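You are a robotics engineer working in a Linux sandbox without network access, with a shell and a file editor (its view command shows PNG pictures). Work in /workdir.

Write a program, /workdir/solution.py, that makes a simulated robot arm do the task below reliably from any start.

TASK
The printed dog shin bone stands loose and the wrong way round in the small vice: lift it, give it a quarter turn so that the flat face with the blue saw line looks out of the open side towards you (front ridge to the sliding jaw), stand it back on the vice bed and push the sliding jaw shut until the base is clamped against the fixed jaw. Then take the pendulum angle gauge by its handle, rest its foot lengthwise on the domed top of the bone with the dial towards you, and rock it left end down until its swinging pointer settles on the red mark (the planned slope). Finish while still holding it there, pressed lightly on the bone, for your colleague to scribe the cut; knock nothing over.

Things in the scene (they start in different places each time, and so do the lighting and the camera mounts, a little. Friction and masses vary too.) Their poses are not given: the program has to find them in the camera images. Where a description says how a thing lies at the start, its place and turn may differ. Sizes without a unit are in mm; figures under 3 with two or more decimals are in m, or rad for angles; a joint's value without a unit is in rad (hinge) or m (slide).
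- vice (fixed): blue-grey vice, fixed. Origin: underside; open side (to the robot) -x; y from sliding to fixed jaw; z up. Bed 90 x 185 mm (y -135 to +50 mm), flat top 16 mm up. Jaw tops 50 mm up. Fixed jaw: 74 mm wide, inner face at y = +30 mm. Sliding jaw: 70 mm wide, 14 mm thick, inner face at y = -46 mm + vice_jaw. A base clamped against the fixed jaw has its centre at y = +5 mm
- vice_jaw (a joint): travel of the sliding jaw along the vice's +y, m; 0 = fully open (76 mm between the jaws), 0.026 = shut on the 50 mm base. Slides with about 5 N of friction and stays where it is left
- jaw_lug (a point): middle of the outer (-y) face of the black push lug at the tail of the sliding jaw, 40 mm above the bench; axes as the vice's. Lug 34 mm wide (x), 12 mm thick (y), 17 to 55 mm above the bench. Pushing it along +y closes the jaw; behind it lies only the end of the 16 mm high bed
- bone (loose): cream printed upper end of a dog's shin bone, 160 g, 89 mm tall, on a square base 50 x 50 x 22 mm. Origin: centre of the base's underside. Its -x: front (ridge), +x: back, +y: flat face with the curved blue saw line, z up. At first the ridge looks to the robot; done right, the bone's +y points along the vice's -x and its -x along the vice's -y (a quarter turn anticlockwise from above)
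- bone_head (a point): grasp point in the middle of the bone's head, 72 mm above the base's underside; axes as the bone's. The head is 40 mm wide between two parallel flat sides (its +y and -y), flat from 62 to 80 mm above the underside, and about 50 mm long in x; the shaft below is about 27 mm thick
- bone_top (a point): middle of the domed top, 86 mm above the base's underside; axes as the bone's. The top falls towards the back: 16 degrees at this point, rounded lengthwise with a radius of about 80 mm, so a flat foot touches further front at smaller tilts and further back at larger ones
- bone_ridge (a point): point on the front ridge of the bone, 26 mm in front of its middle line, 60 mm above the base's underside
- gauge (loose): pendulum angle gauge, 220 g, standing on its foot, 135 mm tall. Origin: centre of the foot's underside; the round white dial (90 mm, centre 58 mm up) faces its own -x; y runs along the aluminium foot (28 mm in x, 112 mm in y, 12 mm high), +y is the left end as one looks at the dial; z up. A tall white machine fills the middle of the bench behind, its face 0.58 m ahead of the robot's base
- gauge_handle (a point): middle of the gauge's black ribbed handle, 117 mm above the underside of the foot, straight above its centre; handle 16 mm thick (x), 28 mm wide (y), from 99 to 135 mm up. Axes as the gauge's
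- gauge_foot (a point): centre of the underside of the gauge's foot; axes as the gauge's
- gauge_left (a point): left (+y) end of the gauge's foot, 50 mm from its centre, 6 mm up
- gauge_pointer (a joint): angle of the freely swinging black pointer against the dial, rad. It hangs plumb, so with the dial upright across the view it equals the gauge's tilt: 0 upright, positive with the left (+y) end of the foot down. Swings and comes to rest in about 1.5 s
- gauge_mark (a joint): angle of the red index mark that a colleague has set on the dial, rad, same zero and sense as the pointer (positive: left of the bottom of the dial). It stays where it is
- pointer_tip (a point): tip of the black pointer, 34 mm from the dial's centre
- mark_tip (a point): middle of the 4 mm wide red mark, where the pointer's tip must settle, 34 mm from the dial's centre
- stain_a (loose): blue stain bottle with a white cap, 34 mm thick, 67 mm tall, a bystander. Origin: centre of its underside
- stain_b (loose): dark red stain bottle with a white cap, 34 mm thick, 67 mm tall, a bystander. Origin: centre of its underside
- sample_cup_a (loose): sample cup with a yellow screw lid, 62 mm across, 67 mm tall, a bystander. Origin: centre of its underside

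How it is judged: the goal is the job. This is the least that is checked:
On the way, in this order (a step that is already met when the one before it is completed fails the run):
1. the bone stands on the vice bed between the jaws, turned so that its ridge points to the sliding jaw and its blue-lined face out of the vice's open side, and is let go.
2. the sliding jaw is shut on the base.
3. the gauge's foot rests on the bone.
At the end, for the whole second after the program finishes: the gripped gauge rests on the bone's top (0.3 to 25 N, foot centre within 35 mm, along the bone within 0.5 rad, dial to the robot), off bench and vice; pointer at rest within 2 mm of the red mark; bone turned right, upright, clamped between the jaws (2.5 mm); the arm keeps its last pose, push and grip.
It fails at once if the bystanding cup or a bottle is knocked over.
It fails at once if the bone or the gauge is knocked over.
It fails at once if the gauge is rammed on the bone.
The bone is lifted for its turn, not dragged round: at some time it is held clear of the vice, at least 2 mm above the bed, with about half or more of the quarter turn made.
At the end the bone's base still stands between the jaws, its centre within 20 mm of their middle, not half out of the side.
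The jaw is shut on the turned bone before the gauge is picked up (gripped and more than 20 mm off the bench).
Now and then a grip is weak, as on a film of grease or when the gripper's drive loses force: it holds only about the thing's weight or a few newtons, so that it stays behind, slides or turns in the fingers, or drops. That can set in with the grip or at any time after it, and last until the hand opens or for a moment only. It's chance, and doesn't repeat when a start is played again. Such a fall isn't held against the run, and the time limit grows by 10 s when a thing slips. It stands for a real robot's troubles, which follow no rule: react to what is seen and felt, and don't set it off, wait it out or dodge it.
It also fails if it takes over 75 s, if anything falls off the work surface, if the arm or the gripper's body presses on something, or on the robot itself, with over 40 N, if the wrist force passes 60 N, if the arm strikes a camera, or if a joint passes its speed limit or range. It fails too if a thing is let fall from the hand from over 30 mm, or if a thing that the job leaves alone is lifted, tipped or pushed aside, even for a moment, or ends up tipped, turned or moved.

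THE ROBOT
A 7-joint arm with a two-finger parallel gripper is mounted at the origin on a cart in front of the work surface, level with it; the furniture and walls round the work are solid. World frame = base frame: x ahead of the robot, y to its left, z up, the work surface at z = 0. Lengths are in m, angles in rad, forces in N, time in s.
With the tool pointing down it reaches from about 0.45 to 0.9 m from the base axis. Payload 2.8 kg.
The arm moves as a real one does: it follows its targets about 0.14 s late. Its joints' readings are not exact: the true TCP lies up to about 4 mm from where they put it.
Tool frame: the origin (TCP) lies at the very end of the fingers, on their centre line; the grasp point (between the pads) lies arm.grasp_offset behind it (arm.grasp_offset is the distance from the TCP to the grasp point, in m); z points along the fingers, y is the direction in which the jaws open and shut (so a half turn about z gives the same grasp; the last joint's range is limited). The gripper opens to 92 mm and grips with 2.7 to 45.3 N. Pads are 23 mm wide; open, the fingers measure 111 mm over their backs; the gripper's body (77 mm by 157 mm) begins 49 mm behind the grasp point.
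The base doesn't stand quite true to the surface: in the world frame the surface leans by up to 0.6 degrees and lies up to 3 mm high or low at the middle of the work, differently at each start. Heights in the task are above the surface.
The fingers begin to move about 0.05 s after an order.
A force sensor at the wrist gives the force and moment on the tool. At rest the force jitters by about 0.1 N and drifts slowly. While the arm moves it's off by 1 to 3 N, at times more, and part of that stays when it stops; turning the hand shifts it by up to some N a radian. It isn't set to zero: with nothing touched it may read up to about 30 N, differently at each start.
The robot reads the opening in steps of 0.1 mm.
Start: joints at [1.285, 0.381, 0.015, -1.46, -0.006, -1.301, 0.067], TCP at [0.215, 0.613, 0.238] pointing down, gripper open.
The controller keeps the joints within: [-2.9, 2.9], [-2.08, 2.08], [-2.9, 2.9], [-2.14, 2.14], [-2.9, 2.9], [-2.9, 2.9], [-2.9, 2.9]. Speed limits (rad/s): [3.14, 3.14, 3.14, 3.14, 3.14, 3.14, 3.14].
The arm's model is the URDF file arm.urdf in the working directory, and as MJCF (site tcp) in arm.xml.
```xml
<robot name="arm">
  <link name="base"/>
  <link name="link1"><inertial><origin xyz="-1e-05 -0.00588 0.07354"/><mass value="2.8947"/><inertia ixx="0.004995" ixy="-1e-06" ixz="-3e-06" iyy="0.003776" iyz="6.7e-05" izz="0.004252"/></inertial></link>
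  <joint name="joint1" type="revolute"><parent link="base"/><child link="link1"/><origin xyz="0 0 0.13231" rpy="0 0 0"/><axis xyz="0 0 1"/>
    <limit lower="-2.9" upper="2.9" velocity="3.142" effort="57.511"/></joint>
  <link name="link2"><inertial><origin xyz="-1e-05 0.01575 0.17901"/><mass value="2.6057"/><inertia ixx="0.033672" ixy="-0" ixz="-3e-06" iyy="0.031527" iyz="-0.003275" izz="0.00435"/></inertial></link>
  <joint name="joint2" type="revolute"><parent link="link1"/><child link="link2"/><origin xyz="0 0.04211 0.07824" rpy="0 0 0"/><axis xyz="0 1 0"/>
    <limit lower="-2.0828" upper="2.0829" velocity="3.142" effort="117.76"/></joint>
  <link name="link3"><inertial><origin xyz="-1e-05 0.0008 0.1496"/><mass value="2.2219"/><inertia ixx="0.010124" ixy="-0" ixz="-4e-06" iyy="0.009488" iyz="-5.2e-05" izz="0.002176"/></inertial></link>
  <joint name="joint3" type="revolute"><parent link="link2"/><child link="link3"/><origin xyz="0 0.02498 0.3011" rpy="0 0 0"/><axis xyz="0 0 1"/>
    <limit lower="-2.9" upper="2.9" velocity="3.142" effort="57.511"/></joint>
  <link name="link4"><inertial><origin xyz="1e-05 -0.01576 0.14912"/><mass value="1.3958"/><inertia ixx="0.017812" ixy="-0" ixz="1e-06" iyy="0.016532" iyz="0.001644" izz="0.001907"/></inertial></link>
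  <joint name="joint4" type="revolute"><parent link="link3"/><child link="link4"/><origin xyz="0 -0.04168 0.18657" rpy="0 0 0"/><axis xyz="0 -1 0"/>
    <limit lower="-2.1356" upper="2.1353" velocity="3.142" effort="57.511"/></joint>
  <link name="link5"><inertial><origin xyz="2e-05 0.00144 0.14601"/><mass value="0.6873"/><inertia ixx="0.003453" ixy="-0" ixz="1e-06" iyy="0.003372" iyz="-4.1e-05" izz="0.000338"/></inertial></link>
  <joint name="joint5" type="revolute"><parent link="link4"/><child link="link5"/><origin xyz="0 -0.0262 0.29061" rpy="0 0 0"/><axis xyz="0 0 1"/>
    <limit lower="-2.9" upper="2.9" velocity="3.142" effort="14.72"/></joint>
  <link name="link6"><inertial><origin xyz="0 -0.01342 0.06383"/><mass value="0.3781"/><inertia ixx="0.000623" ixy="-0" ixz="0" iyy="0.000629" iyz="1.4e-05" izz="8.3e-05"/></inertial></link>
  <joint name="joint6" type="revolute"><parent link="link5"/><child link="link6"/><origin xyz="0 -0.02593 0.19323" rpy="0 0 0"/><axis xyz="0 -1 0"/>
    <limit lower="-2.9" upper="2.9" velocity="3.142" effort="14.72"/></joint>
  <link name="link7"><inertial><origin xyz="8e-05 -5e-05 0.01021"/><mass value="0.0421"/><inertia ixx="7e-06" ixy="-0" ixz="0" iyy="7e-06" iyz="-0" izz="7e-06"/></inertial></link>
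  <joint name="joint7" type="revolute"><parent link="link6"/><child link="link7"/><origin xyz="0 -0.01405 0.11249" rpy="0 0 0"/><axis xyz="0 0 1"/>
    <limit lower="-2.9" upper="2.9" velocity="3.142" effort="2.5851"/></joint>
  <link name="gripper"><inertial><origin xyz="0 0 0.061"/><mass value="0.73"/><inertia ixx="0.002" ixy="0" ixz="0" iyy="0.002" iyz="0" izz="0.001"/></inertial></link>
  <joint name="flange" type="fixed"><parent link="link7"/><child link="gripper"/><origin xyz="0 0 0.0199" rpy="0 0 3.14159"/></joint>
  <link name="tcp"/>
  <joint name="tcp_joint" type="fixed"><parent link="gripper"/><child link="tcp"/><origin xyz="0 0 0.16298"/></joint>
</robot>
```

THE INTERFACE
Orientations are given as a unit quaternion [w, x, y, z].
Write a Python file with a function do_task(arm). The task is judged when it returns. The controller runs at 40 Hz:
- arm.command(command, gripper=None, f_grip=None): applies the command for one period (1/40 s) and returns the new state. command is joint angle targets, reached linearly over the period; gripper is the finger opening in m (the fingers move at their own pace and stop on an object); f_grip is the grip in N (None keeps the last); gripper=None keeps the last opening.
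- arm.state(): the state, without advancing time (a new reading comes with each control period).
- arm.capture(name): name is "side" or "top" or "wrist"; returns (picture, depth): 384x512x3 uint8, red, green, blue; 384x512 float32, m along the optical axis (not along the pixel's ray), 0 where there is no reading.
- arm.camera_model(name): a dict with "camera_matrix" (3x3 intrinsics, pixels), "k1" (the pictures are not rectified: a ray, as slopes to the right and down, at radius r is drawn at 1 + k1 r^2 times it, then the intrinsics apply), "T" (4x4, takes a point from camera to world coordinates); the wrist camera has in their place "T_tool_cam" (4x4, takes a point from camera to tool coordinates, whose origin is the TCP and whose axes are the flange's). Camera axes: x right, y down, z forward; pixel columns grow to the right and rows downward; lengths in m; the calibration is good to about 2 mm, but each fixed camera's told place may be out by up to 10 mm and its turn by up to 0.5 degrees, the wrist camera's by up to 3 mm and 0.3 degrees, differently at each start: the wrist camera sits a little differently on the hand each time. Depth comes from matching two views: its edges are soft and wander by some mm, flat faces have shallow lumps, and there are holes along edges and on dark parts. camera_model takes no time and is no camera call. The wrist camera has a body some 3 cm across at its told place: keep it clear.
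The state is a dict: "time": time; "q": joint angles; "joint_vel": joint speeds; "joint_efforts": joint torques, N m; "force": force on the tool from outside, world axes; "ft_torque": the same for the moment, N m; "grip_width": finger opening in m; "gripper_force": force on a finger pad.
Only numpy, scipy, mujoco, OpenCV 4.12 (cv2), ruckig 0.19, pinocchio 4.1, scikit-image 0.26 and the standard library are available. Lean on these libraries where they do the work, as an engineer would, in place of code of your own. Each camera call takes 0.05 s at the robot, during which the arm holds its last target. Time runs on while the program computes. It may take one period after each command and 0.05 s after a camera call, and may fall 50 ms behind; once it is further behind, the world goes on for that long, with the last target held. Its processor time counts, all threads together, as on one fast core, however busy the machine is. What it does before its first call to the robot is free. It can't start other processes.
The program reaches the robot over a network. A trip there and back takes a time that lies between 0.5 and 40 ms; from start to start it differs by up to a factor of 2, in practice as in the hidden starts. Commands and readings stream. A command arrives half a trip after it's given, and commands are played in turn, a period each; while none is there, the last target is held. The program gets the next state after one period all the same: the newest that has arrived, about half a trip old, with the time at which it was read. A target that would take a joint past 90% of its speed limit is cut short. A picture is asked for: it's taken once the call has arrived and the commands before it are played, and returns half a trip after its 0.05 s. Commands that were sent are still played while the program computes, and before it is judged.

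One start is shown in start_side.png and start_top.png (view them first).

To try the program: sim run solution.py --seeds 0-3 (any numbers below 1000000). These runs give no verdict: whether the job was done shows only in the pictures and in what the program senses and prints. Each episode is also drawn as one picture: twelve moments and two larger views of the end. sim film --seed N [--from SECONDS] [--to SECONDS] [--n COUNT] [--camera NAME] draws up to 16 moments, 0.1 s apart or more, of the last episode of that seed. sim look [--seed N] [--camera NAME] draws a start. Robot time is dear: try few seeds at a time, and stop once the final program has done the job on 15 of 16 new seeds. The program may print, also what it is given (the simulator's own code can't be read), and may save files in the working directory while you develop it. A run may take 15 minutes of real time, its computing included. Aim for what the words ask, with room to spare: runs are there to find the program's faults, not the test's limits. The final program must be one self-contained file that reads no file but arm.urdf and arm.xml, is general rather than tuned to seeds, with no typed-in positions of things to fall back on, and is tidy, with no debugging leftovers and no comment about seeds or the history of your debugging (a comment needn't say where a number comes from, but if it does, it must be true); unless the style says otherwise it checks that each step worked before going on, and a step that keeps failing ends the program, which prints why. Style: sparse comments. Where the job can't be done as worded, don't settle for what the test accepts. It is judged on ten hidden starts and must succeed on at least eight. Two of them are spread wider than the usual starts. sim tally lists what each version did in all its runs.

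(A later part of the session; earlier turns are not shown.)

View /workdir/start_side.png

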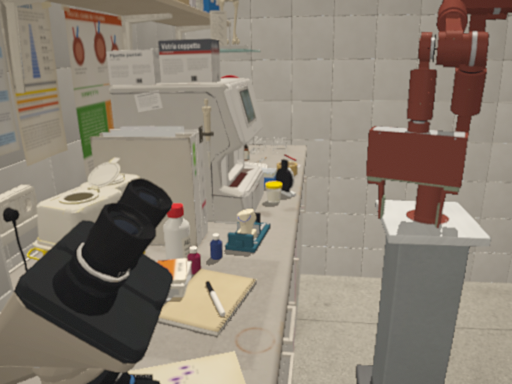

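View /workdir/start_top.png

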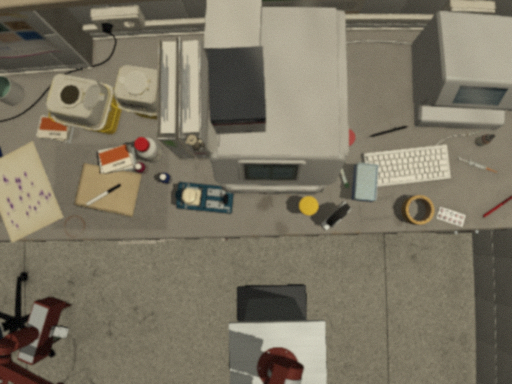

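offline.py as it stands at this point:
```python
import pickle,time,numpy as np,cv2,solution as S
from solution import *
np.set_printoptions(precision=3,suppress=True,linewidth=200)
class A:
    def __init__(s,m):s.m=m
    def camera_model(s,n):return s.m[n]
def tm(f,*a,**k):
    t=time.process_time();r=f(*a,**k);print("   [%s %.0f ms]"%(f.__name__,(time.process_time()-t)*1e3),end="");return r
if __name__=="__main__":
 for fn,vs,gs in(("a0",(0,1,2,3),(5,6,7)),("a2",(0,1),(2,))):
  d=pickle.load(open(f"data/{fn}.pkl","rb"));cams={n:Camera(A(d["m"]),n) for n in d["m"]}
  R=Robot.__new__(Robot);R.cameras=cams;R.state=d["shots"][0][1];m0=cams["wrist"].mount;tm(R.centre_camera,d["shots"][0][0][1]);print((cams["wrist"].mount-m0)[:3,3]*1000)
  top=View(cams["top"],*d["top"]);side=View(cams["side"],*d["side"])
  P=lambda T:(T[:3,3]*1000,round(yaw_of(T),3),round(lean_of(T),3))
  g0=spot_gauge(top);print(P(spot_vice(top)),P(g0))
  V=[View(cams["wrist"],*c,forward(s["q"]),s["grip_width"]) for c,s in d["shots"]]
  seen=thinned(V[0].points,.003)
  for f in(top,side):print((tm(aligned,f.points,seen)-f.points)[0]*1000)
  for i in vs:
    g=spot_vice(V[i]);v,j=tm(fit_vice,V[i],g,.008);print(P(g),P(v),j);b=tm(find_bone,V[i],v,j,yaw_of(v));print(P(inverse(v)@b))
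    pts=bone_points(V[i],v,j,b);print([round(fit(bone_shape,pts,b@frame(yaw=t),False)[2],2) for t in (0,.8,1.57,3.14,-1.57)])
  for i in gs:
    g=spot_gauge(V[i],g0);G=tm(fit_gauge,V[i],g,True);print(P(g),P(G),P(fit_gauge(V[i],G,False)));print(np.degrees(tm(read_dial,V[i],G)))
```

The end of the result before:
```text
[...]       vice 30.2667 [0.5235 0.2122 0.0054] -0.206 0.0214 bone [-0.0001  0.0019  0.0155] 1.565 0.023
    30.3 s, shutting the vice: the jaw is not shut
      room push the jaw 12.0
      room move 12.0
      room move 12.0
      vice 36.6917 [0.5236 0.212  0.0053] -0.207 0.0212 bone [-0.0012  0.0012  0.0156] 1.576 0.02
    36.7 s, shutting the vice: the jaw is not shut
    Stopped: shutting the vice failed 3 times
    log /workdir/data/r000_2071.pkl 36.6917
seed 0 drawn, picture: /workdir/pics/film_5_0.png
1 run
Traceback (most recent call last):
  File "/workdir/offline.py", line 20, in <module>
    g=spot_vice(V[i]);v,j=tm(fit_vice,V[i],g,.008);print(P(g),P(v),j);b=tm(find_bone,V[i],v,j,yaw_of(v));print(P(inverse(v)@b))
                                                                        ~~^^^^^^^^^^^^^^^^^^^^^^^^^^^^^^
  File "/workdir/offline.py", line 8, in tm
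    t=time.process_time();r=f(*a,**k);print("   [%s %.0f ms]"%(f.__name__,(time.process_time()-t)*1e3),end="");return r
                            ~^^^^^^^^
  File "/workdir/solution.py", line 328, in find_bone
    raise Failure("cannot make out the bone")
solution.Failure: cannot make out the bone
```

```bash
cd /workdir; cat > lg.py <<'E'
import sys,glob
from offline import *
def load(k): return pickle.load(open(glob.glob("data/r%03d_*"%k)[0],"rb"))
if __name__=="__main__":
  d=load(int(sys.argv[1]));a,b=map(float,sys.argv[2:4]);f0=None
  for q,g,s in d["log"][::int(sys.argv[4])]:
    if a<=s["time"]<=b:
        if f0 is None:f0=s["force"]
        c=forward(q)[:3,3]*1000;t=forward(s["q"])[:3,3]*1000
        print("%.2f"%s["time"],c.round(1),(c-t).round(1),(s["force"]-f0).round(1),"g %.1f %.1f %.1f"%(g*1000,s["grip_width"]*1000,s["gripper_force"]))
E
python lg.py 0 6 23 4
```

View /workdir/pics/film_5_0.png

```text
6.05 [495.6 215.2 123.1] [ 0.8  1.9 -0.6] [0. 0. 0.] g 75.0 75.0 0.0
6.15 [498.2 214.7 119.2] [ 4.1  0.4 -3.9] [0.  0.  0.2] g 75.0 75.0 0.0
6.25 [502.8 213.7 112.3] [ 7.1 -2.5 -8. ] [-0.4 -0.3  0.3] g 75.0 75.0 0.0
6.35 [508.8 212.5 103.2] [  9.1  -3.4 -11.7] [-0.3 -0.   0.6] g 75.0 75.0 0.0
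6.45 [515.1 211.2  93.7] [  9.6  -3.1 -13.1] [-0.2  0.2 -0. ] g 75.0 75.0 0.0
6.55 [520.  210.2  86.2] [  8.3  -2.3 -11.6] [-0.6 -0.5 -0.2] g 75.0 75.0 0.0
6.65 [523.1 209.6  81.6] [ 5.7 -1.  -8.1] [ 0.4 -0.  -0.3] g 75.0 75.0 0.0
6.75 [524.3 209.3  79.7] [ 2.3  1.3 -4.2] [ 0.1  0.1 -0.2] g 75.0 75.0 0.0
6.85 [524.5 209.3  79.6] [-1.   1.8 -1.3] [ 0.4 -0.  -0. ] g 75.0 75.0 0.0
6.95 [524.5 209.3  79.6] [-0.8  1.2 -0.4] [-0.1  0.1  0.1] g 75.0 75.0 0.0
7.05 [524.5 209.3  79.6] [ 0.5  0.4 -0.2] [-0.4 -0.3  0.1] g 69.0 74.0 0.0
7.15 [524.5 209.3  79.6] [ 0.5 -0.4 -0.1] [-0.1  0.1  0.1] g 63.0 69.0 0.0
7.25 [524.5 209.3  79.6] [ 0.7 -1.4 -0.1] [-0.1  0.1 -0.3] g 57.0 63.0 0.0
7.35 [524.5 209.3  79.6] [ 0.6 -1.3 -0.1] [0.3 0.  0. ] g 51.0 57.1 0.0
7.45 [524.5 209.3  79.6] [ 0.6 -1.4 -0. ] [ 0.1  0.1 -0.1] g 45.0 51.1 0.0
7.55 [524.5 209.3  79.6] [ 0.4 -1.  -0. ] [ 0.1  0.  -0. ] g 39.0 45.1 0.0
7.65 [524.5 209.3  79.6] [ 0.1 -0.5 -0. ] [-0.1  0.3 -0.3] g 0.0 39.8 40.0
7.75 [524.5 209.3  79.6] [ 0.1 -0.5 -0. ] [-0.1  0.2  0.2] g 0.0 39.8 40.0
7.85 [524.5 209.3  79.6] [ 0.1 -0.4 -0. ] [ 0.   0.4 -0. ] g 0.0 39.8 40.0
7.95 [524.5 209.3  79.8] [ 0.1 -0.3  0.2] [ 0.1  0.5 -0. ] g 0.0 39.8 40.0
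8.05 [524.5 209.3  82.2] [ 0.  -0.3  2.6] [ 0.1  0.5 -0.1] g 0.0 39.8 40.0
8.15 [524.5 209.3  85.4] [ 0.4 -0.2  5.5] [-0.   0.1 -2.4] g 0.0 39.8 40.0
8.25 [524.5 209.3  86.6] [0.7 0.3 4.5] [-0.  -0.2 -1.8] g 0.0 39.8 40.0
8.35 [524.5 209.3  86.6] [0.3 0.6 2.7] [-0.2 -0.3 -1.6] g 0.0 39.8 40.0
8.45 [524.5 209.3  86.6] [0.3 0.5 1.8] [-0.2  0.  -1.8] g 0.0 39.8 40.0
8.55 [524.5 209.3  86.6] [0.2 0.4 1.1] [-0.1 -0.  -2. ] g 0.0 39.8 40.0
8.72 [524.1 209.4  87. ] [-0.3  0.2  0.9] [-0.  -0.1 -1.9] g 0.0 39.8 40.0
8.82 [521.8 209.9  89.9] [-2.4  0.6  3.2] [-0.1  0.1 -2.5] g 0.0 39.8 40.0
8.92 [516.8 210.9  96.1] [-6.7  1.7  6.8] [-0.1  0.1 -2.2] g 0.0 39.8 40.0
9.02 [509.8 212.4 104.8] [-12.4   3.3   9.8] [ 0.1 -0.2 -1.9] g 0.0 39.8 40.0
9.12 [502.8 213.8 113.5] [-12.3   2.8  11.2] [-0.1 -0.4 -1.9] g 0.0 39.8 40.0
9.22 [497.8 214.9 119.8] [-8.5  1.5  9.3] [-0.5 -0.8 -2.3] g 0.0 39.8 40.0
9.32 [495.4 215.4 122.7] [-4.5 -1.4  5.2] [-0.5  1.3 -1.9] g 0.0 39.8 40.0
9.42 [495.1 215.5 123.1] [-1.4 -1.4  1.6] [-0.2 -0.1 -1.7] g 0.0 39.8 40.0
9.52 [495.1 215.5 123.1] [-0.2 -1.   0.2] [-0.1 -0.1 -2.1] g 0.0 39.8 40.0
9.68 [495.1 215.5 123.1] [ 0.1 -0.3  0. ] [ 0.  -0.2 -2.1] g 0.0 39.8 40.0
9.78 [495.1 215.4 123.1] [ 0.1 -0.3  0. ] [-0.  -0.2 -2.1] g 0.0 39.8 40.0
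9.88 [495.  215.4 123.1] [ 0.1 -0.3  0.1] [-0.1 -0.2 -2.1] g 0.0 39.8 40.0
9.98 [494.8 215.3 123.1] [ 0.1 -0.3  0. ] [-0.5  0.2 -2.3] g 0.0 39.8 40.0
10.08 [494.6 215.2 123.1] [ 0.2 -0.3 -0.1] [ 0.2  0.2 -2. ] g 0.0 39.8 40.0
10.18 [494.4 215.1 123.1] [ 0.2 -0.2 -0.3] [-0.1  0.1 -2.1] g 0.0 39.8 40.0
10.28 [494.2 215.  123.1] [ 0.   0.2 -0.5] [-0.2 -0.8 -2.1] g 0.0 39.8 40.0
10.38 [494.  214.9 123.1] [-0.2  0.6 -0.7] [ 0.1 -0.7 -2.3] g 0.0 39.8 40.0
10.48 [493.8 214.8 123.1] [-0.3  1.  -0.8] [ 0.7 -1.  -1.8] g 0.0 39.8 40.0
10.58 [493.6 214.7 123.1] [-0.4  1.  -0.8] [ 0.4 -1.2 -1.6] g 0.0 39.8 40.0
10.68 [493.4 214.6 123.1] [-0.5  1.  -0.8] [ 1.1 -1.3 -1.2] g 0.0 39.8 40.0
10.78 [493.3 214.5 123.1] [-0.6  1.  -0.8] [ 0.2 -1.8 -1.9] g 0.0 39.8 40.0
10.88 [493.2 214.4 123.1] [-0.6  1.1 -0.8] [ 1.  -1.4 -1.7] g 0.0 39.8 40.0
10.98 [493.2 214.4 123.1] [-0.5  1.1 -0.8] [ 1.3 -1.5 -2.1] g 0.0 39.8 40.0
11.08 [493.2 214.4 123.1] [-0.4  1.2 -0.8] [ 1.2 -1.6 -2.3] g 0.0 39.8 40.0
11.18 [493.2 214.4 123.1] [-0.3  0.9 -0.7] [ 1.1 -1.3 -2.3] g 0.0 39.8 40.0
11.28 [493.2 214.4 123.1] [-0.1  0.5 -0.4] [ 1.  -1.4 -2.1] g 0.0 39.8 40.0
11.45 [493.1 214.5 123.1] [-0.1  0.3 -0.2] [ 1.  -1.4 -2.2] g 0.0 39.8 40.0
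11.55 [492.5 215.4 122.8] [-0.5  1.2 -0.4] [ 1.2 -1.1 -2. ] g 0.0 39.8 40.0
11.65 [492.1 216.1 122.5] [-0.9  2.2 -0.2] [ 1.2 -1.3 -1.8] g 0.0 39.8 40.0
11.75 [492.1 216.2 122.5] [-0.6  1.9  0.1] [ 1.3 -1.8 -2. ] g 0.0 39.8 40.0
11.85 [492.8 216.  121.5] [ 0.6  0.5 -0.7] [ 1.1 -1.6 -1.9] g 0.0 39.8 40.0
11.95 [495.3 215.5 118.3] [ 3.  -1.3 -3.7] [ 1.6 -1.  -1.9] g 0.0 39.8 40.0
12.05 [499.5 214.6 112.8] [ 5.7 -1.7 -7.6] [ 1.  -1.2 -1.9] g 0.0 39.8 40.0
12.15 [505.2 213.4 105.5] [  8.7  -1.9 -10. ] [ 1.5 -1.4 -1.8] g 0.0 39.8 40.0
12.25 [511.2 212.1  97.7] [  9.9  -1.8 -10.7] [ 1.1 -0.8 -1.9] g 0.0 39.8 40.0
12.35 [516.2 211.1  91.2] [ 8.7 -1.6 -9.8] [ 1.5 -1.  -2.1] g 0.0 39.8 40.0
12.45 [519.6 210.4  86.8] [ 6.3 -0.9 -7.2] [ 0.8 -1.2 -1.8] g 0.0 39.8 40.0
12.55 [521.2 210.   84.8] [ 3.2  0.7 -4.1] [ 1.3 -0.9 -1.9] g 0.0 39.8 40.0
12.65 [521.4 210.   84.5] [ 0.   2.2 -1.4] [ 1.4 -1.4 -2. ] g 0.0 39.8 40.0
12.75 [521.4 210.   84.5] [-1.4  1.6 -0.4] [ 1.1 -1.4 -1.8] g 0.0 39.8 40.0
12.85 [521.4 210.   84.5] [-0.3  0.8 -0.1] [ 1.2 -1.4 -1.9] g 0.0 39.8 40.0
12.95 [521.4 210.   84.5] [ 0.4 -0.  -0.1] [ 1.3 -1.5 -1.9] g 0.0 39.8 40.0
13.05 [521.4 210.   83.3] [ 0.8 -1.1 -1.3] [ 1.3 -1.6 -1.8] g 0.0 39.8 40.0
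13.15 [521.4 210.   82.1] [ 0.6 -1.9 -1.9] [ 1.4 -1.5 -2. ] g 0.0 39.8 40.0
13.25 [521.4 210.   80.9] [-0.2 -1.8 -2.4] [ 1.2 -1.4 -1.9] g 0.0 39.8 40.0
13.35 [521.4 210.   79.7] [-1.  -1.7 -2.8] [ 1.4 -1.4 -1.7] g 0.0 39.8 40.0
13.45 [521.4 210.   78.5] [-0.8 -1.1 -2.6] [ 0.9 -1.1 -1.7] g 0.0 39.8 40.0
13.55 [521.4 210.   77.3] [-0.7 -0.6 -2.5] [ 0.5 -1.3  1.2] g 0.0 39.8 40.0
13.65 [521.4 210.   79.8] [-1.  -0.5  0.1] [ 0.3 -1.5  4. ] g 44.8 39.8 40.0
13.75 [521.4 210.   79.8] [-1.2 -0.2  0.4] [ 1.2 -1.4  0.4] g 54.8 45.1 0.0
13.85 [521.4 210.   79.8] [-0.3 -0.3  0.5] [ 1.3 -1.4 -0. ] g 64.8 54.5 0.0
13.95 [521.4 210.   79.8] [-0.1 -0.4  0.5] [ 0.9 -1.2  0. ] g 70.0 64.5 0.0
14.05 [521.4 210.   79.9] [-0.  -0.2  0.5] [ 1.  -1.2 -0. ] g 70.0 69.4 0.0
14.15 [521.7 211.   81.4] [0.3 0.9 1.8] [ 1.1 -1.1 -0. ] g 70.0 69.9 0.0
14.25 [522.5 214.2  86.3] [2.1 4.1 6.3] [ 1.2 -1.4 -0.2] g 70.0 70.0 0.0
14.35 [523.9 219.7  94.7] [ 3.1  8.3 11.2] [ 1.1 -1.5 -0.3] g 70.0 70.0 0.0
14.45 [525.7 226.3 104.8] [ 2.3 11.3 13.9] [ 1.2 -1.6 -0.5] g 70.0 70.0 0.0
14.55 [527.2 232.2 113.9] [ 2.3 10.  13.5] [ 1.4 -1.4 -0.3] g 70.0 70.0 0.0
14.65 [528.3 236.  119.7] [ 1.8  6.3 10. ] [ 1.1 -1.6  0.2] g 70.0 70.0 0.0
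14.75 [528.6 237.5 121.9] [1.7 1.2 5.3] [ 1.2 -1.2  0.1] g 70.0 70.0 0.0
14.85 [528.7 237.6 122.1] [ 0.9 -0.5  1.7] [ 1.1 -1.3  0. ] g 92.0 70.0 0.0
14.95 [528.2 237.4 122.4] [ 0.2 -0.8  0.7] [ 1.2 -1.4 -0.1] g 92.0 77.1 0.0
15.05 [526.4 236.7 123.3] [-1.8 -1.1  1.3] [ 1.1 -1.6  0.1] g 92.0 89.6 0.0
15.15 [522.8 235.4 125.1] [-5.8 -2.1  2.5] [ 0.8 -1.  -0.2] g 92.0 91.4 0.0
15.25 [517.7 233.4 127.6] [-9.4 -2.6  3.7] [ 1.3 -1.  -0.3] g 92.0 91.5 0.0
15.35 [512.1 231.3 130.4] [-10.7  -2.    4.3] [ 1.4 -1.6 -0.7] g 92.0 91.6 0.0
15.45 [506.5 229.2 133.2] [-10.3  -1.6   4.3] [ 1.2 -0.7  0.3] g 92.0 91.6 0.0
15.55 [500.9 227.1 136.1] [-10.4  -1.8   4.2] [ 0.4 -1.8 -0.4] g 92.0 91.6 0.0
15.65 [495.3 224.9 138.9] [-10.4  -1.9   4.1] [ 1.  -1.9 -0.4] g 92.0 91.6 0.0
15.75 [489.7 222.8 141.7] [-10.3  -2.    4.1] [ 1.  -1.1 -0.2] g 92.0 91.6 0.0
15.85 [484.1 220.7 144.5] [-10.3  -2.    4. ] [ 0.4 -0.5 -0.3] g 92.0 91.6 0.0
15.95 [479.  218.8 147.1] [-9.7 -1.9  3.7] [ 0.2 -0.2 -0.3] g 92.0 91.6 0.0
16.05 [475.5 217.4 148.8] [-7.8 -2.   2.7] [ 0.1 -1.  -0.2] g 92.0 91.6 0.0
16.15 [473.6 216.7 149.8] [-4.9 -2.9  1. ] [ 0.3  0.2 -0.6] g 92.0 91.6 0.0
16.25 [473.2 216.6 150. ] [-2.8 -1.9 -0.7] [ 0.1 -0.4 -0.1] g 92.0 91.6 0.0
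16.35 [473.2 216.6 150. ] [-1.7 -1.5 -1.3] [-0.1 -0.1 -0. ] g 92.0 91.6 0.0
16.45 [473.2 216.6 150. ] [-1.  -0.9 -1.1] [-0.2 -0.1 -0.3] g 92.0 91.6 0.0
16.66 [473.2 216.5 150. ] [-0.3 -0.2 -0.4] [ 0.1  0.1 -0.2] g 27.0 91.6 0.0
16.76 [473.6 214.7 148.8] [ 0.2 -1.9 -1.4] [-0.   0.3 -0.2] g 27.0 84.5 0.0
16.86 [475.4 206.9 143.7] [ 1.5 -8.  -5.6] [0.3 0.1 0.3] g 27.0 61.6 0.0
16.96 [478.8 191.9 133.9] [  3.9 -17.7 -11. ] [-0.4  0.3  0.1] g 27.0 36.6 0.0
17.06 [483.7 170.4 119.9] [  6.1 -27.5 -16.8] [0.1 0.  0.6] g 27.0 28.1 0.0
17.16 [489.2 146.3 104.3] [  7.3 -33.  -20.1] [-0.4  1.2  0.8] g 27.0 27.1 0.0
17.26 [494.1 124.8  90.3] [  7.2 -31.6 -19.2] [-0.1 -0.2 -0. ] g 27.0 27.0 0.0
17.36 [497.5 109.8  80.5] [  5.5 -23.  -14.7] [-0.4 -0.2 -0.6] g 27.0 27.0 0.0
17.46 [499.3 102.   75.4] [  1.8 -11.5  -8.8] [ 0.4 -0.4 -0.8] g 27.0 27.0 0.0
17.56 [499.7 100.2  74.2] [-0.1 -2.  -2.9] [-0.2 -0.  -1.2] g 27.0 27.0 0.0
17.66 [499.7 100.1  74.1] [-1.   2.7 -0.1] [-0.2 -0.1 -0.3] g 27.0 27.0 0.0
17.76 [499.7 100.1  72.2] [-1.1  2.6 -1.3] [-0.2  0.1 -0.1] g 27.0 27.0 0.0
17.86 [499.7 100.2  67.3] [-0.5  1.2 -5. ] [ 0.   0.3 -0.1] g 27.0 27.0 0.0
17.96 [499.7 100.2  60.2] [-0.3 -0.9 -9.2] [-0.2  0.3  0.5] g 27.0 27.0 0.0
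18.06 [499.7 100.2  53.2] [  0.8  -2.2 -11.1] [-0.2  0.1  0.1] g 27.0 27.0 0.0
18.16 [499.7 100.1  48.3] [ 0.8 -1.6 -9. ] [-0.2 -0.1 -0.4] g 27.0 27.0 0.0
18.26 [499.7 100.1  46.4] [ 0.4 -0.8 -5. ] [-0.2 -0.1 -0.3] g 27.0 27.0 0.0
18.36 [499.7 100.1  46.2] [ 0.2 -0.2 -1.7] [-0.  -0.1  0.1] g 27.0 27.0 0.0
18.46 [499.7 100.1  46.2] [ 0.   0.1 -0.5] [-0.1 -0.1  0. ] g 27.0 27.0 0.0
18.56 [499.7 100.1  46.2] [-0.1  0.1 -0.2] [-0.1 -0.1  0.2] g 27.0 27.0 0.0
18.66 [500.  101.5  46.2] [ 0.2  1.3 -0.1] [ 0.1  0.1 -0.1] g 27.0 27.0 0.0
18.76 [500.3 102.9  46.2] [0.6 2.5 0.1] [-0.1 -0.   0.1] g 27.0 27.0 0.0
18.86 [500.6 104.3  46.2] [0.9 3.1 0.5] [0.  0.2 0. ] g 27.0 27.0 0.0
18.96 [500.9 105.6  46.2] [1.2 3.2 0.9] [ 0.1 -0.1  0. ] g 27.0 27.0 0.0
19.06 [501.2 107.   46.2] [1.4 2.9 0.9] [-0.  -0.2  0. ] g 27.0 27.0 0.0
19.16 [501.5 108.4  46.2] [0.9 2.6 0.5] [-0.2 -0.   0.1] g 27.0 27.0 0.0
19.26 [501.8 109.7  46.2] [0.9 2.8 0.4] [-0.7 -1.2  0.2] g 27.0 27.0 0.8
19.36 [502.  111.1  46.2] [0.7 4.3 0.2] [-1.8 -3.  -0.1] g 27.0 27.0 1.8
19.46 [502.3 112.5  46.2] [0.9 5.5 0.3] [-1.8 -4.8  1.1] g 27.0 27.0 2.5
19.56 [502.6 113.8  46.2] [1.1 6.5 0.3] [-1.5 -4.9  0.3] g 27.0 27.0 2.6
19.66 [502.9 115.2  46.2] [1.1 6.8 0.3] [-1.8 -4.6  0.3] g 27.0 27.0 2.6
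19.76 [503.2 116.6  46.2] [1.1 6.8 0.3] [-1.6 -5.   0.3] g 27.0 27.0 2.6
19.86 [503.5 118.   46.2] [1.1 6.8 0.2] [-1.6 -5.1  0.2] g 27.0 27.0 2.6
19.96 [503.8 119.3  46.2] [1.1 6.7 0.2] [-1.6 -5.   0.5] g 27.0 27.0 2.6
20.06 [504.1 120.7  46.2] [1.1 6.7 0.2] [-1.5 -5.   0.2] g 27.0 27.0 2.6
20.16 [504.4 122.1  46.2] [1.1 6.7 0.2] [-1.5 -5.   0.4] g 27.0 27.0 2.6
20.26 [504.6 123.4  46.2] [1.  6.8 0.2] [-1.5 -5.   0.5] g 27.0 27.0 2.6
20.36 [504.9 124.8  46.2] [1.  6.8 0.2] [-1.7 -5.   0.4] g 27.0 27.0 2.6
20.46 [505.2 126.2  46.2] [1.1 7.1 0.2] [-1.6 -5.3  0.2] g 27.0 27.1 2.7
20.56 [505.5 127.5  46.2] [1.1 7.3 0.2] [-1.5 -5.5  0.4] g 27.0 27.1 2.8
20.66 [505.8 128.9  46.2] [1.1 7.3 0.2] [-1.5 -5.5  0.2] g 27.0 27.1 2.8
20.76 [506.1 130.3  46.2] [1.1 7.5 0.2] [-1.9 -6.8  0.7] g 27.0 27.1 3.5
20.86 [506.4 131.7  46.2] [1.4 8.8 0.3] [-2.8 -9.   2.7] g 27.0 27.1 4.6
20.96 [506.7 133.   46.2] [ 1.6 10.1  0.3] [ -4.4 -10.8   4.9] g 27.0 27.1 5.8
21.06 [507.  134.4  46.2] [ 1.9 11.4  0.4] [ -5.7 -12.9   6.6] g 27.0 27.1 6.9
21.16 [507.2 135.8  46.2] [ 2.1 12.7  0.4] [ -6.8 -14.8   8.1] g 27.0 27.1 7.9
21.26 [507.5 137.1  46.2] [ 2.4 14.1  0.4] [ -7.8 -16.3   9.4] g 27.0 27.1 8.8
21.36 [504.6 123.2  46.2] [-0.6  0.1  0.5] [ -8.8 -17.6  10.8] g 27.0 27.2 9.6
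21.46 [504.6 123.2  46.2] [-0.6  0.5  0.4] [-4.5 -4.   3.2] g 27.0 27.1 2.5
21.56 [504.6 123.2  46.2] [-0.5  0.5  0.4] [-3.2 -4.2  3.8] g 27.0 27.0 2.5
21.66 [504.5 122.9  46.2] [-0.5  0.1  0.4] [-2.8 -4.2  3.6] g 27.0 27.0 2.5
21.76 [504.2 121.3  46.2] [-0.8 -1.4  0.4] [-2.5 -4.2  3.7] g 27.0 27.0 2.4
21.86 [503.8 119.2  46.2] [-1.2 -3.4  0.4] [-1.5 -2.   2.2] g 27.0 27.0 1.1
21.96 [503.4 117.7  46.2] [-1.5 -4.5  0.4] [ 0.2  0.3 -0.1] g 27.0 27.0 0.0
22.06 [503.4 117.4  46.2] [-0.7 -4.4  0.4] [-0.1  0.1  0. ] g 27.0 27.0 0.0
22.16 [503.4 117.4  46.5] [ 0.3 -4.1  0.5] [-0.3  0.1 -0.2] g 27.0 27.0 0.0
22.26 [503.4 117.4  49.2] [ 0.4 -3.2  3. ] [-0.1  0.2 -0.1] g 27.0 27.0 0.0
22.36 [503.4 117.4  56. ] [ 0.4 -0.9  8.3] [-0.1  0.6 -0.2] g 27.0 27.0 0.0
22.46 [503.4 117.4  64.5] [ 1.4  1.7 12.3] [-0.2  0.4 -0.4] g 27.0 27.0 0.0
22.56 [503.4 117.4  71.2] [ 0.6  2.3 11.1] [-0.  -0.1  0. ] g 27.0 27.0 0.0
22.66 [503.4 117.4  74. ] [-0.3  1.2  6.3] [-0.2 -0.1  0.3] g 27.0 27.0 0.0
22.76 [503.4 117.4  74.2] [-0.4 -1.   2. ] [-0.   0.9  0.5] g 92.0 27.0 0.0
22.86 [502.8 119.1  75.6] [0.6 0.4 1.9] [ 0.1  0.3 -0.1] g 92.0 34.1 0.0
22.96 [500.5 126.7  81.4] [-1.9  8.6  6.4] [-0.4  0.5 -0.5] g 92.0 56.9 0.0
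```

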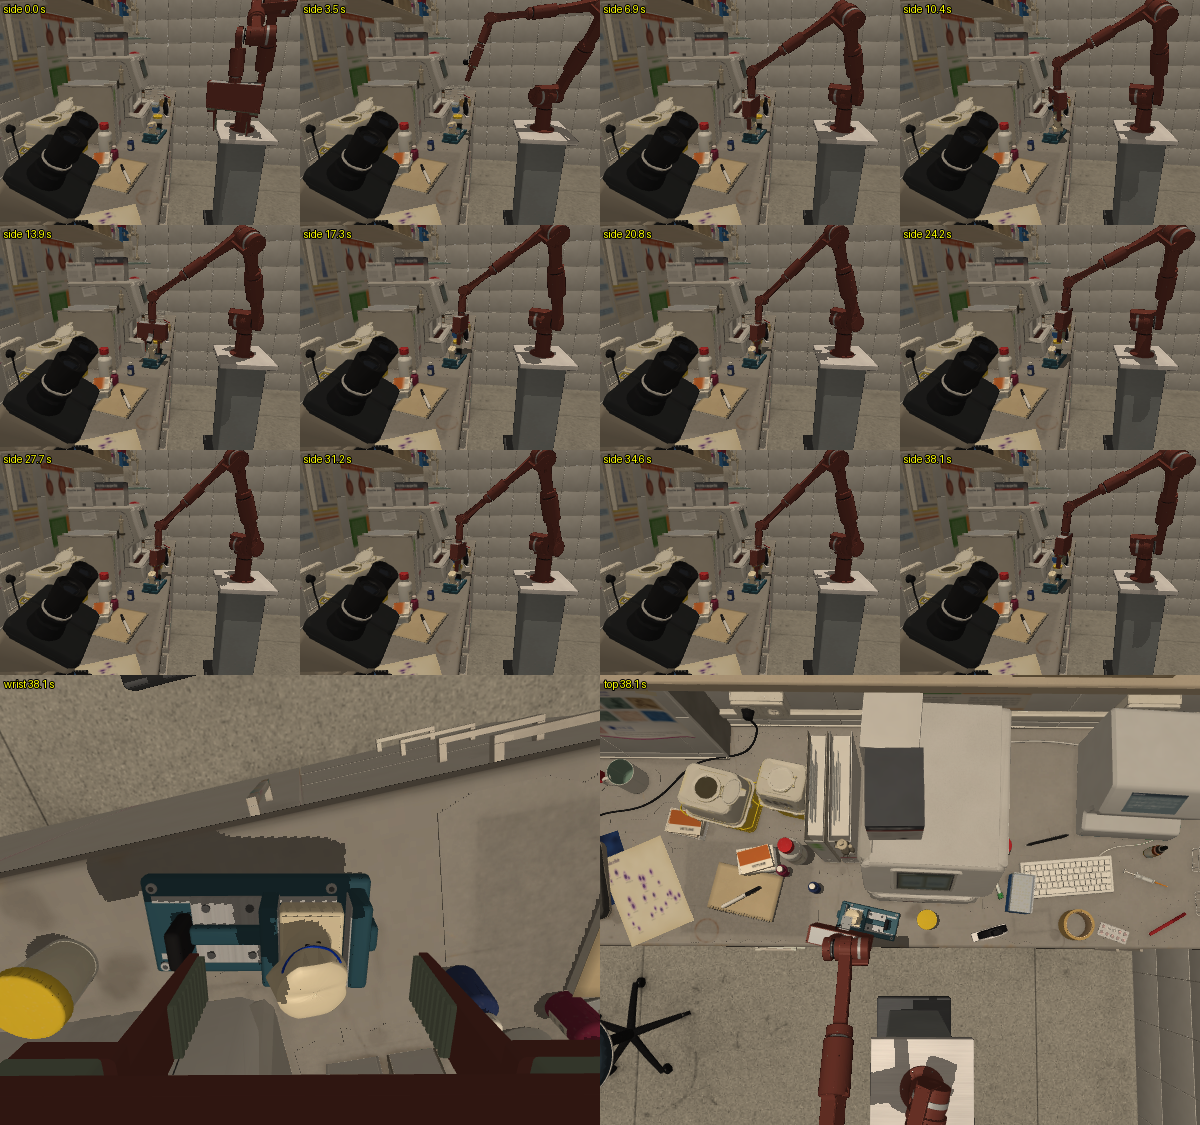

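```bash
cd /workdir; cat > v10.py <<'E'
from lg import *
d=load(0);cams={n:Camera(A(d["m"]),n) for n in d["m"]}
W=[(c,s) for n,c,s in d["shots"] if n=="wrist"]
R=Robot.__new__(Robot);R.cameras=cams;R.state=W[0][1];R.centre_camera(W[0][0][1])
V=[View(cams["wrist"],*c,forward(s["q"]),s["grip_width"]) for c,s in W]
print([round(s["time"],1) for c,s in W])
out=[]
for i,j in((2,.009),(6,.009),(7,.022)):
    v,j=fit_vice(V[i],spot_vice(V[i]),j);p=local(v,V[i].points);im=np.zeros((420,1700,3),np.uint8)
    for k,c in((abs(p[:,0]+15)<8,(255,255,255)),(abs(p[:,0]+31)<3,(0,200,255))):
        for a in p[k]: cv2.circle(im,(int(1150+a[1]*8),int(400-a[2]*6)),0,c)
    for g in range(-140,70,10): im[::(2 if g==0 else 5),1150+g*8]=(0,255,0)
    out.append(im);print(j)
out.append(cv2.resize(V[7].picture[140:300,110:340,::-1],(1700,1180),interpolation=cv2.INTER_CUBIC)[100:900])
cv2.imwrite("m.png",np.vstack(out))
E
python v10.py
```

View /workdir/m.png

```text
[0.2, 3.5, 5.0, 8.6, 9.6, 11.4, 16.6, 24.0, 30.3, 36.7]
0.009350724129268894
0.009419127585143253
0.02185209888436743
```

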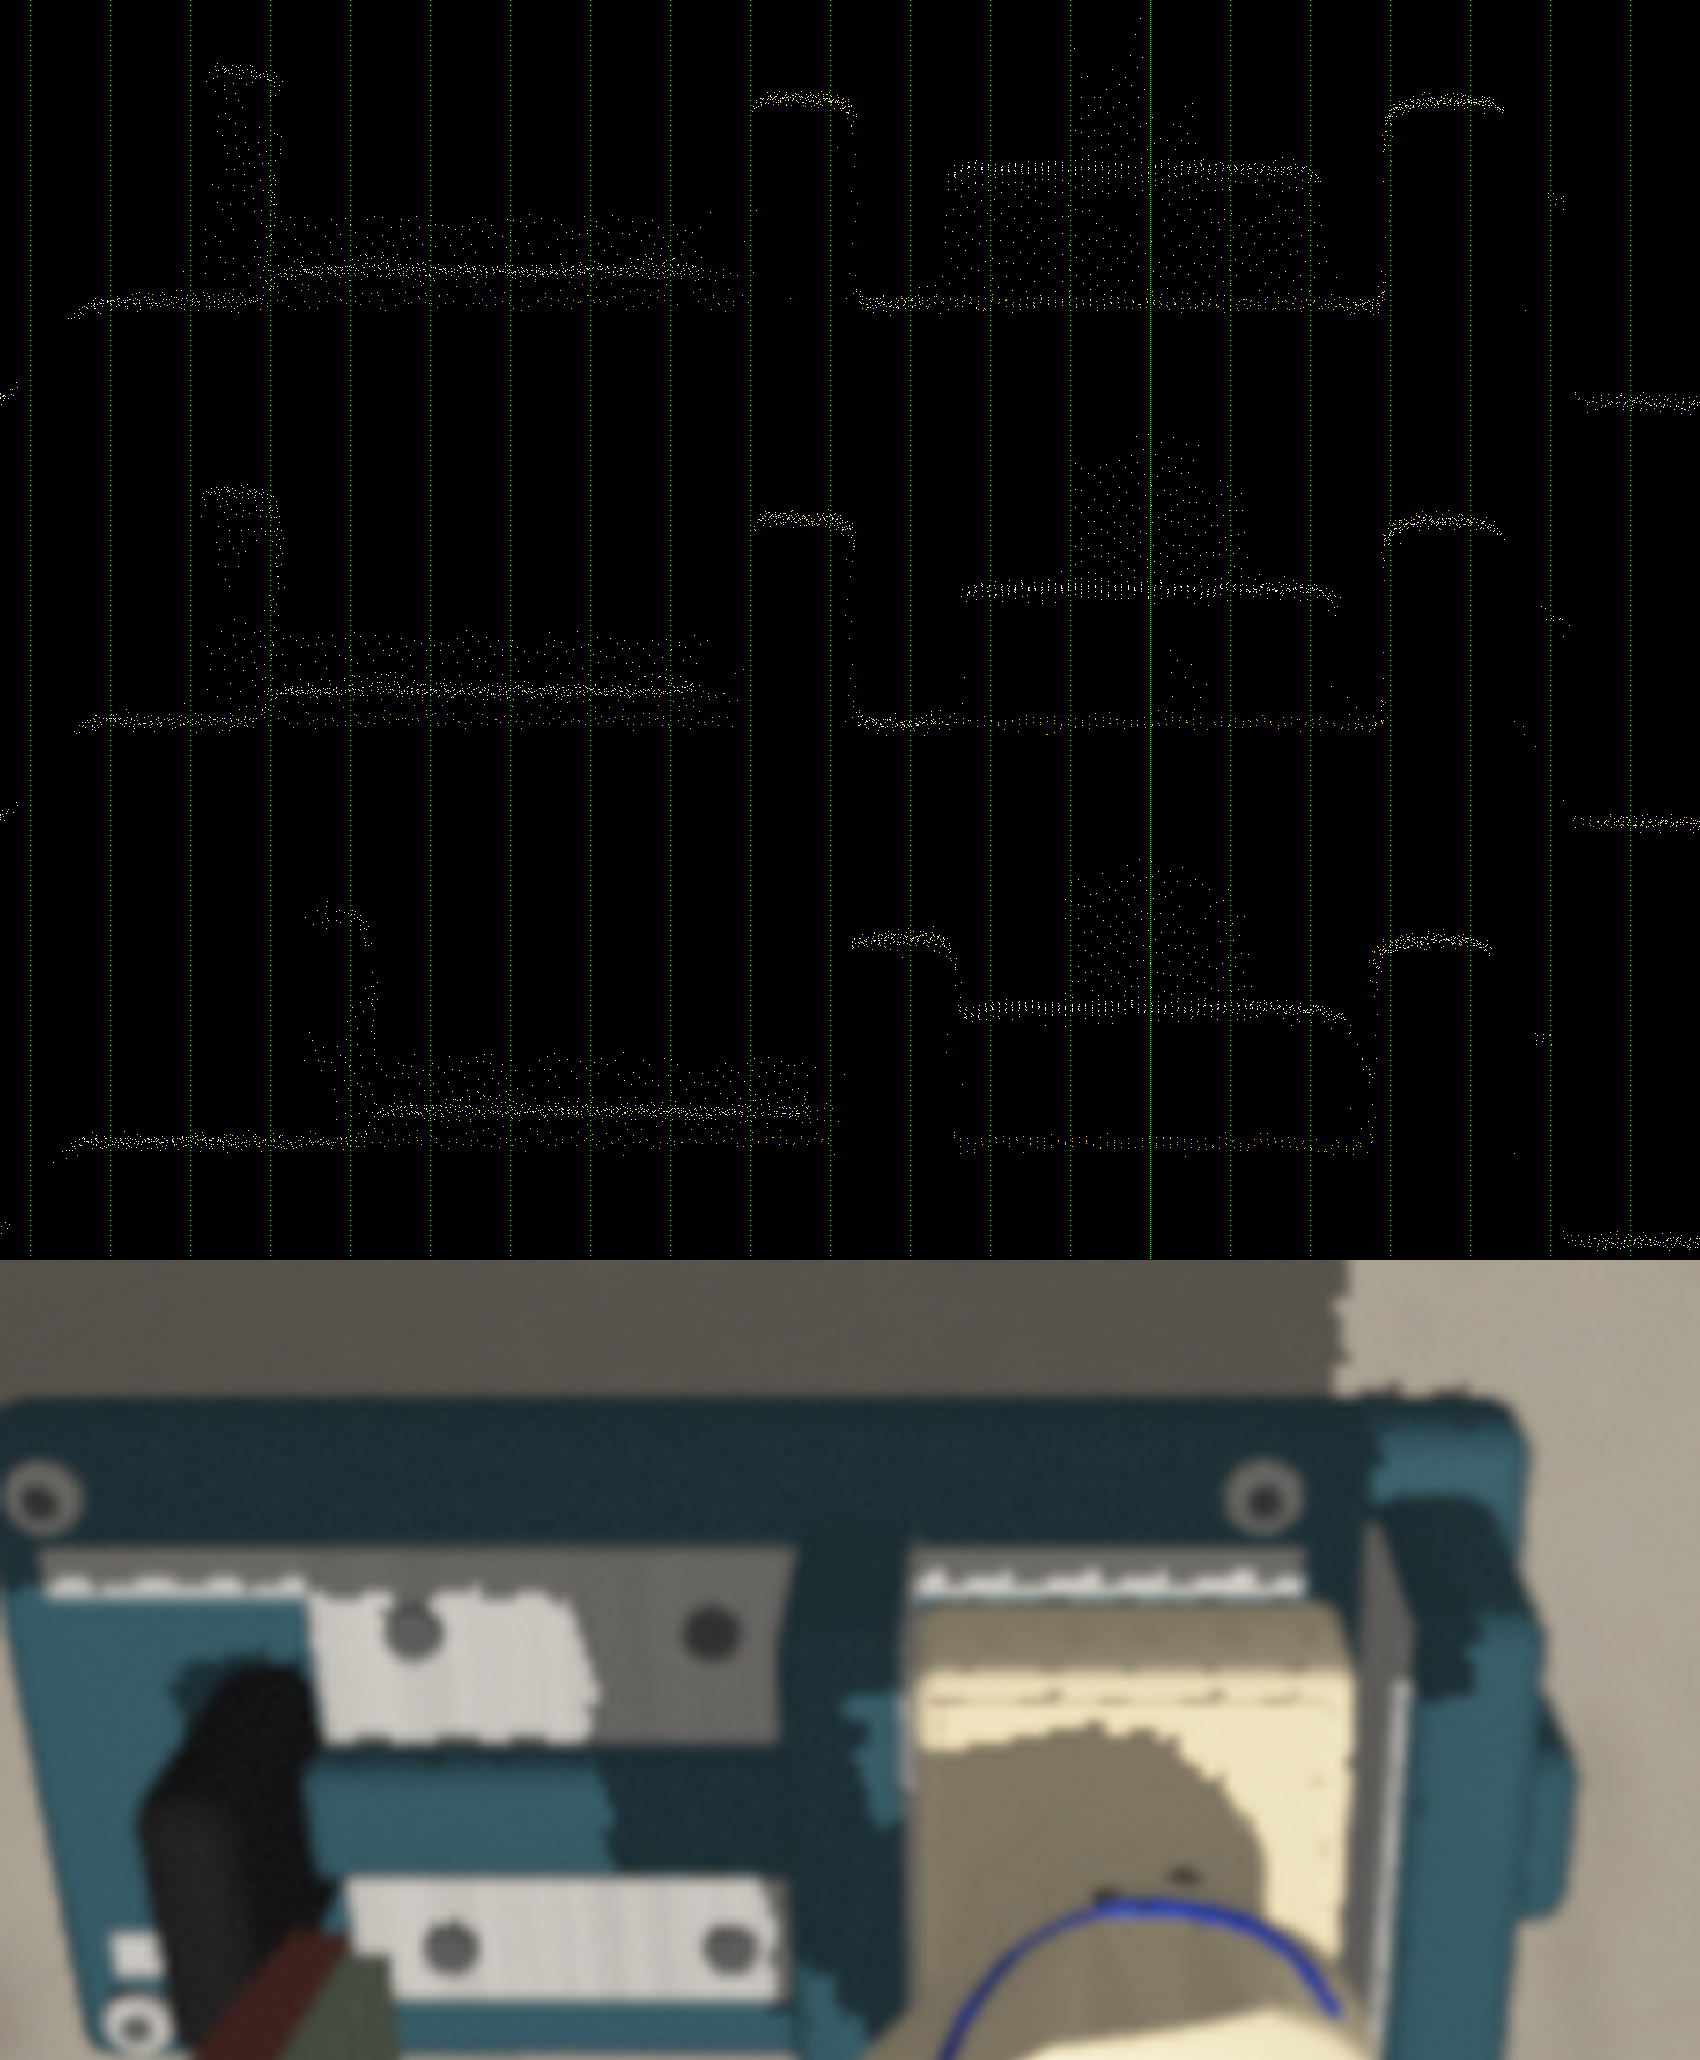

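```bash
cd /workdir; cat > v11.py <<'E'
from lg import *
d=pickle.load(open("data/a2.pkl","rb"));cams={n:Camera(A(d["m"]),n) for n in d["m"]}
for c,s in d["shots"][:2]:
    V=View(cams["wrist"],*c,forward(s["q"]),s["grip_width"]);v,j=fit_vice(V,spot_vice(V),.008)
    pts=V.inside(v,(-130,40,-70,50,74,150));h=largest_cluster(pts,"");p=local(v,h);print(len(pts),len(h),p.min(0),p.max(0),np.median(p,0),np.percentile(p[:,2],[50,90,95]))
    b=v@frame(0.002,-.006,.016);pts=bone_points(V,v,j,b);B,_,sh=fit(bone_shape,pts,b,False);print(sh,(inverse(v)@B))
    p=local(B,pts);r=bone_shape(p);print(p[abs(r)>4][::40].round())
E
python v11.py
```

```text
723 723 [-29.022 -69.95   74.091] [ 39.98   12.249 118.677] [ 33.3   -21.277  99.971] [ 99.971 107.721 112.35 ]
0.5992779783393501 [[ 0.999  0.041 -0.007  0.002]
 [-0.04   0.999  0.005 -0.004]
 [ 0.007 -0.004  1.     0.016]
 [ 0.     0.     0.     1.   ]]
[[-28. -32.   3.]
 [ 33. -19.  22.]
 [ 32. -28.  44.]
 [ 32. -25.  53.]
 [ 32. -27.  63.]
 [ 34. -17.  65.]
 [ 36. -44.  81.]
 [ 35. -37.  87.]
 [ 34. -25.  91.]
 [ 38. -14.  89.]]
2206 2206 [-28.138 -69.942  74.004] [ 39.998  12.352 117.968] [ 33.301 -23.45   99.774] [ 99.774 107.996 111.709]
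0.5859375 [[ 0.999  0.034 -0.006  0.002]
 [-0.034  0.999  0.007 -0.004]
 [ 0.007 -0.007  1.     0.016]
 [ 0.     0.     0.     1.   ]]
[[-43.  19.   4.]
 [ 30. -29.  19.]
 [ 32. -32.  25.]
 [ 34. -16.  24.]
 [ 34. -43.  39.]
 [ 32. -27.  41.]
 [ 33. -37.  47.]
 [ 34. -39.  51.]
 [ 32. -23.  50.]
 [ 33. -40.  58.]
 [ 31. -29.  61.]
 [ 35. -18.  56.]
 [ 33. -43.  68.]
 [ 34. -45.  70.]
 [ 38. -10.  58.]
 [ 34. -16.  67.]
 [ 34. -18.  69.]
 [ 34. -16.  71.]
 [ 34. -22.  76.]
 [ 33. -23.  79.]
 [ 33. -23.  82.]
 [ 33. -27.  84.]
 [ 33. -30.  87.]
 [ 34. -30.  89.]
 [ 36. -37.  91.]
 [ 38. -40.  92.]
 [ 38. -43.  94.]
 [ 38. -11.  88.]
 [ 38. -46.  98.]
 [ 38. -33.  99.]]
```

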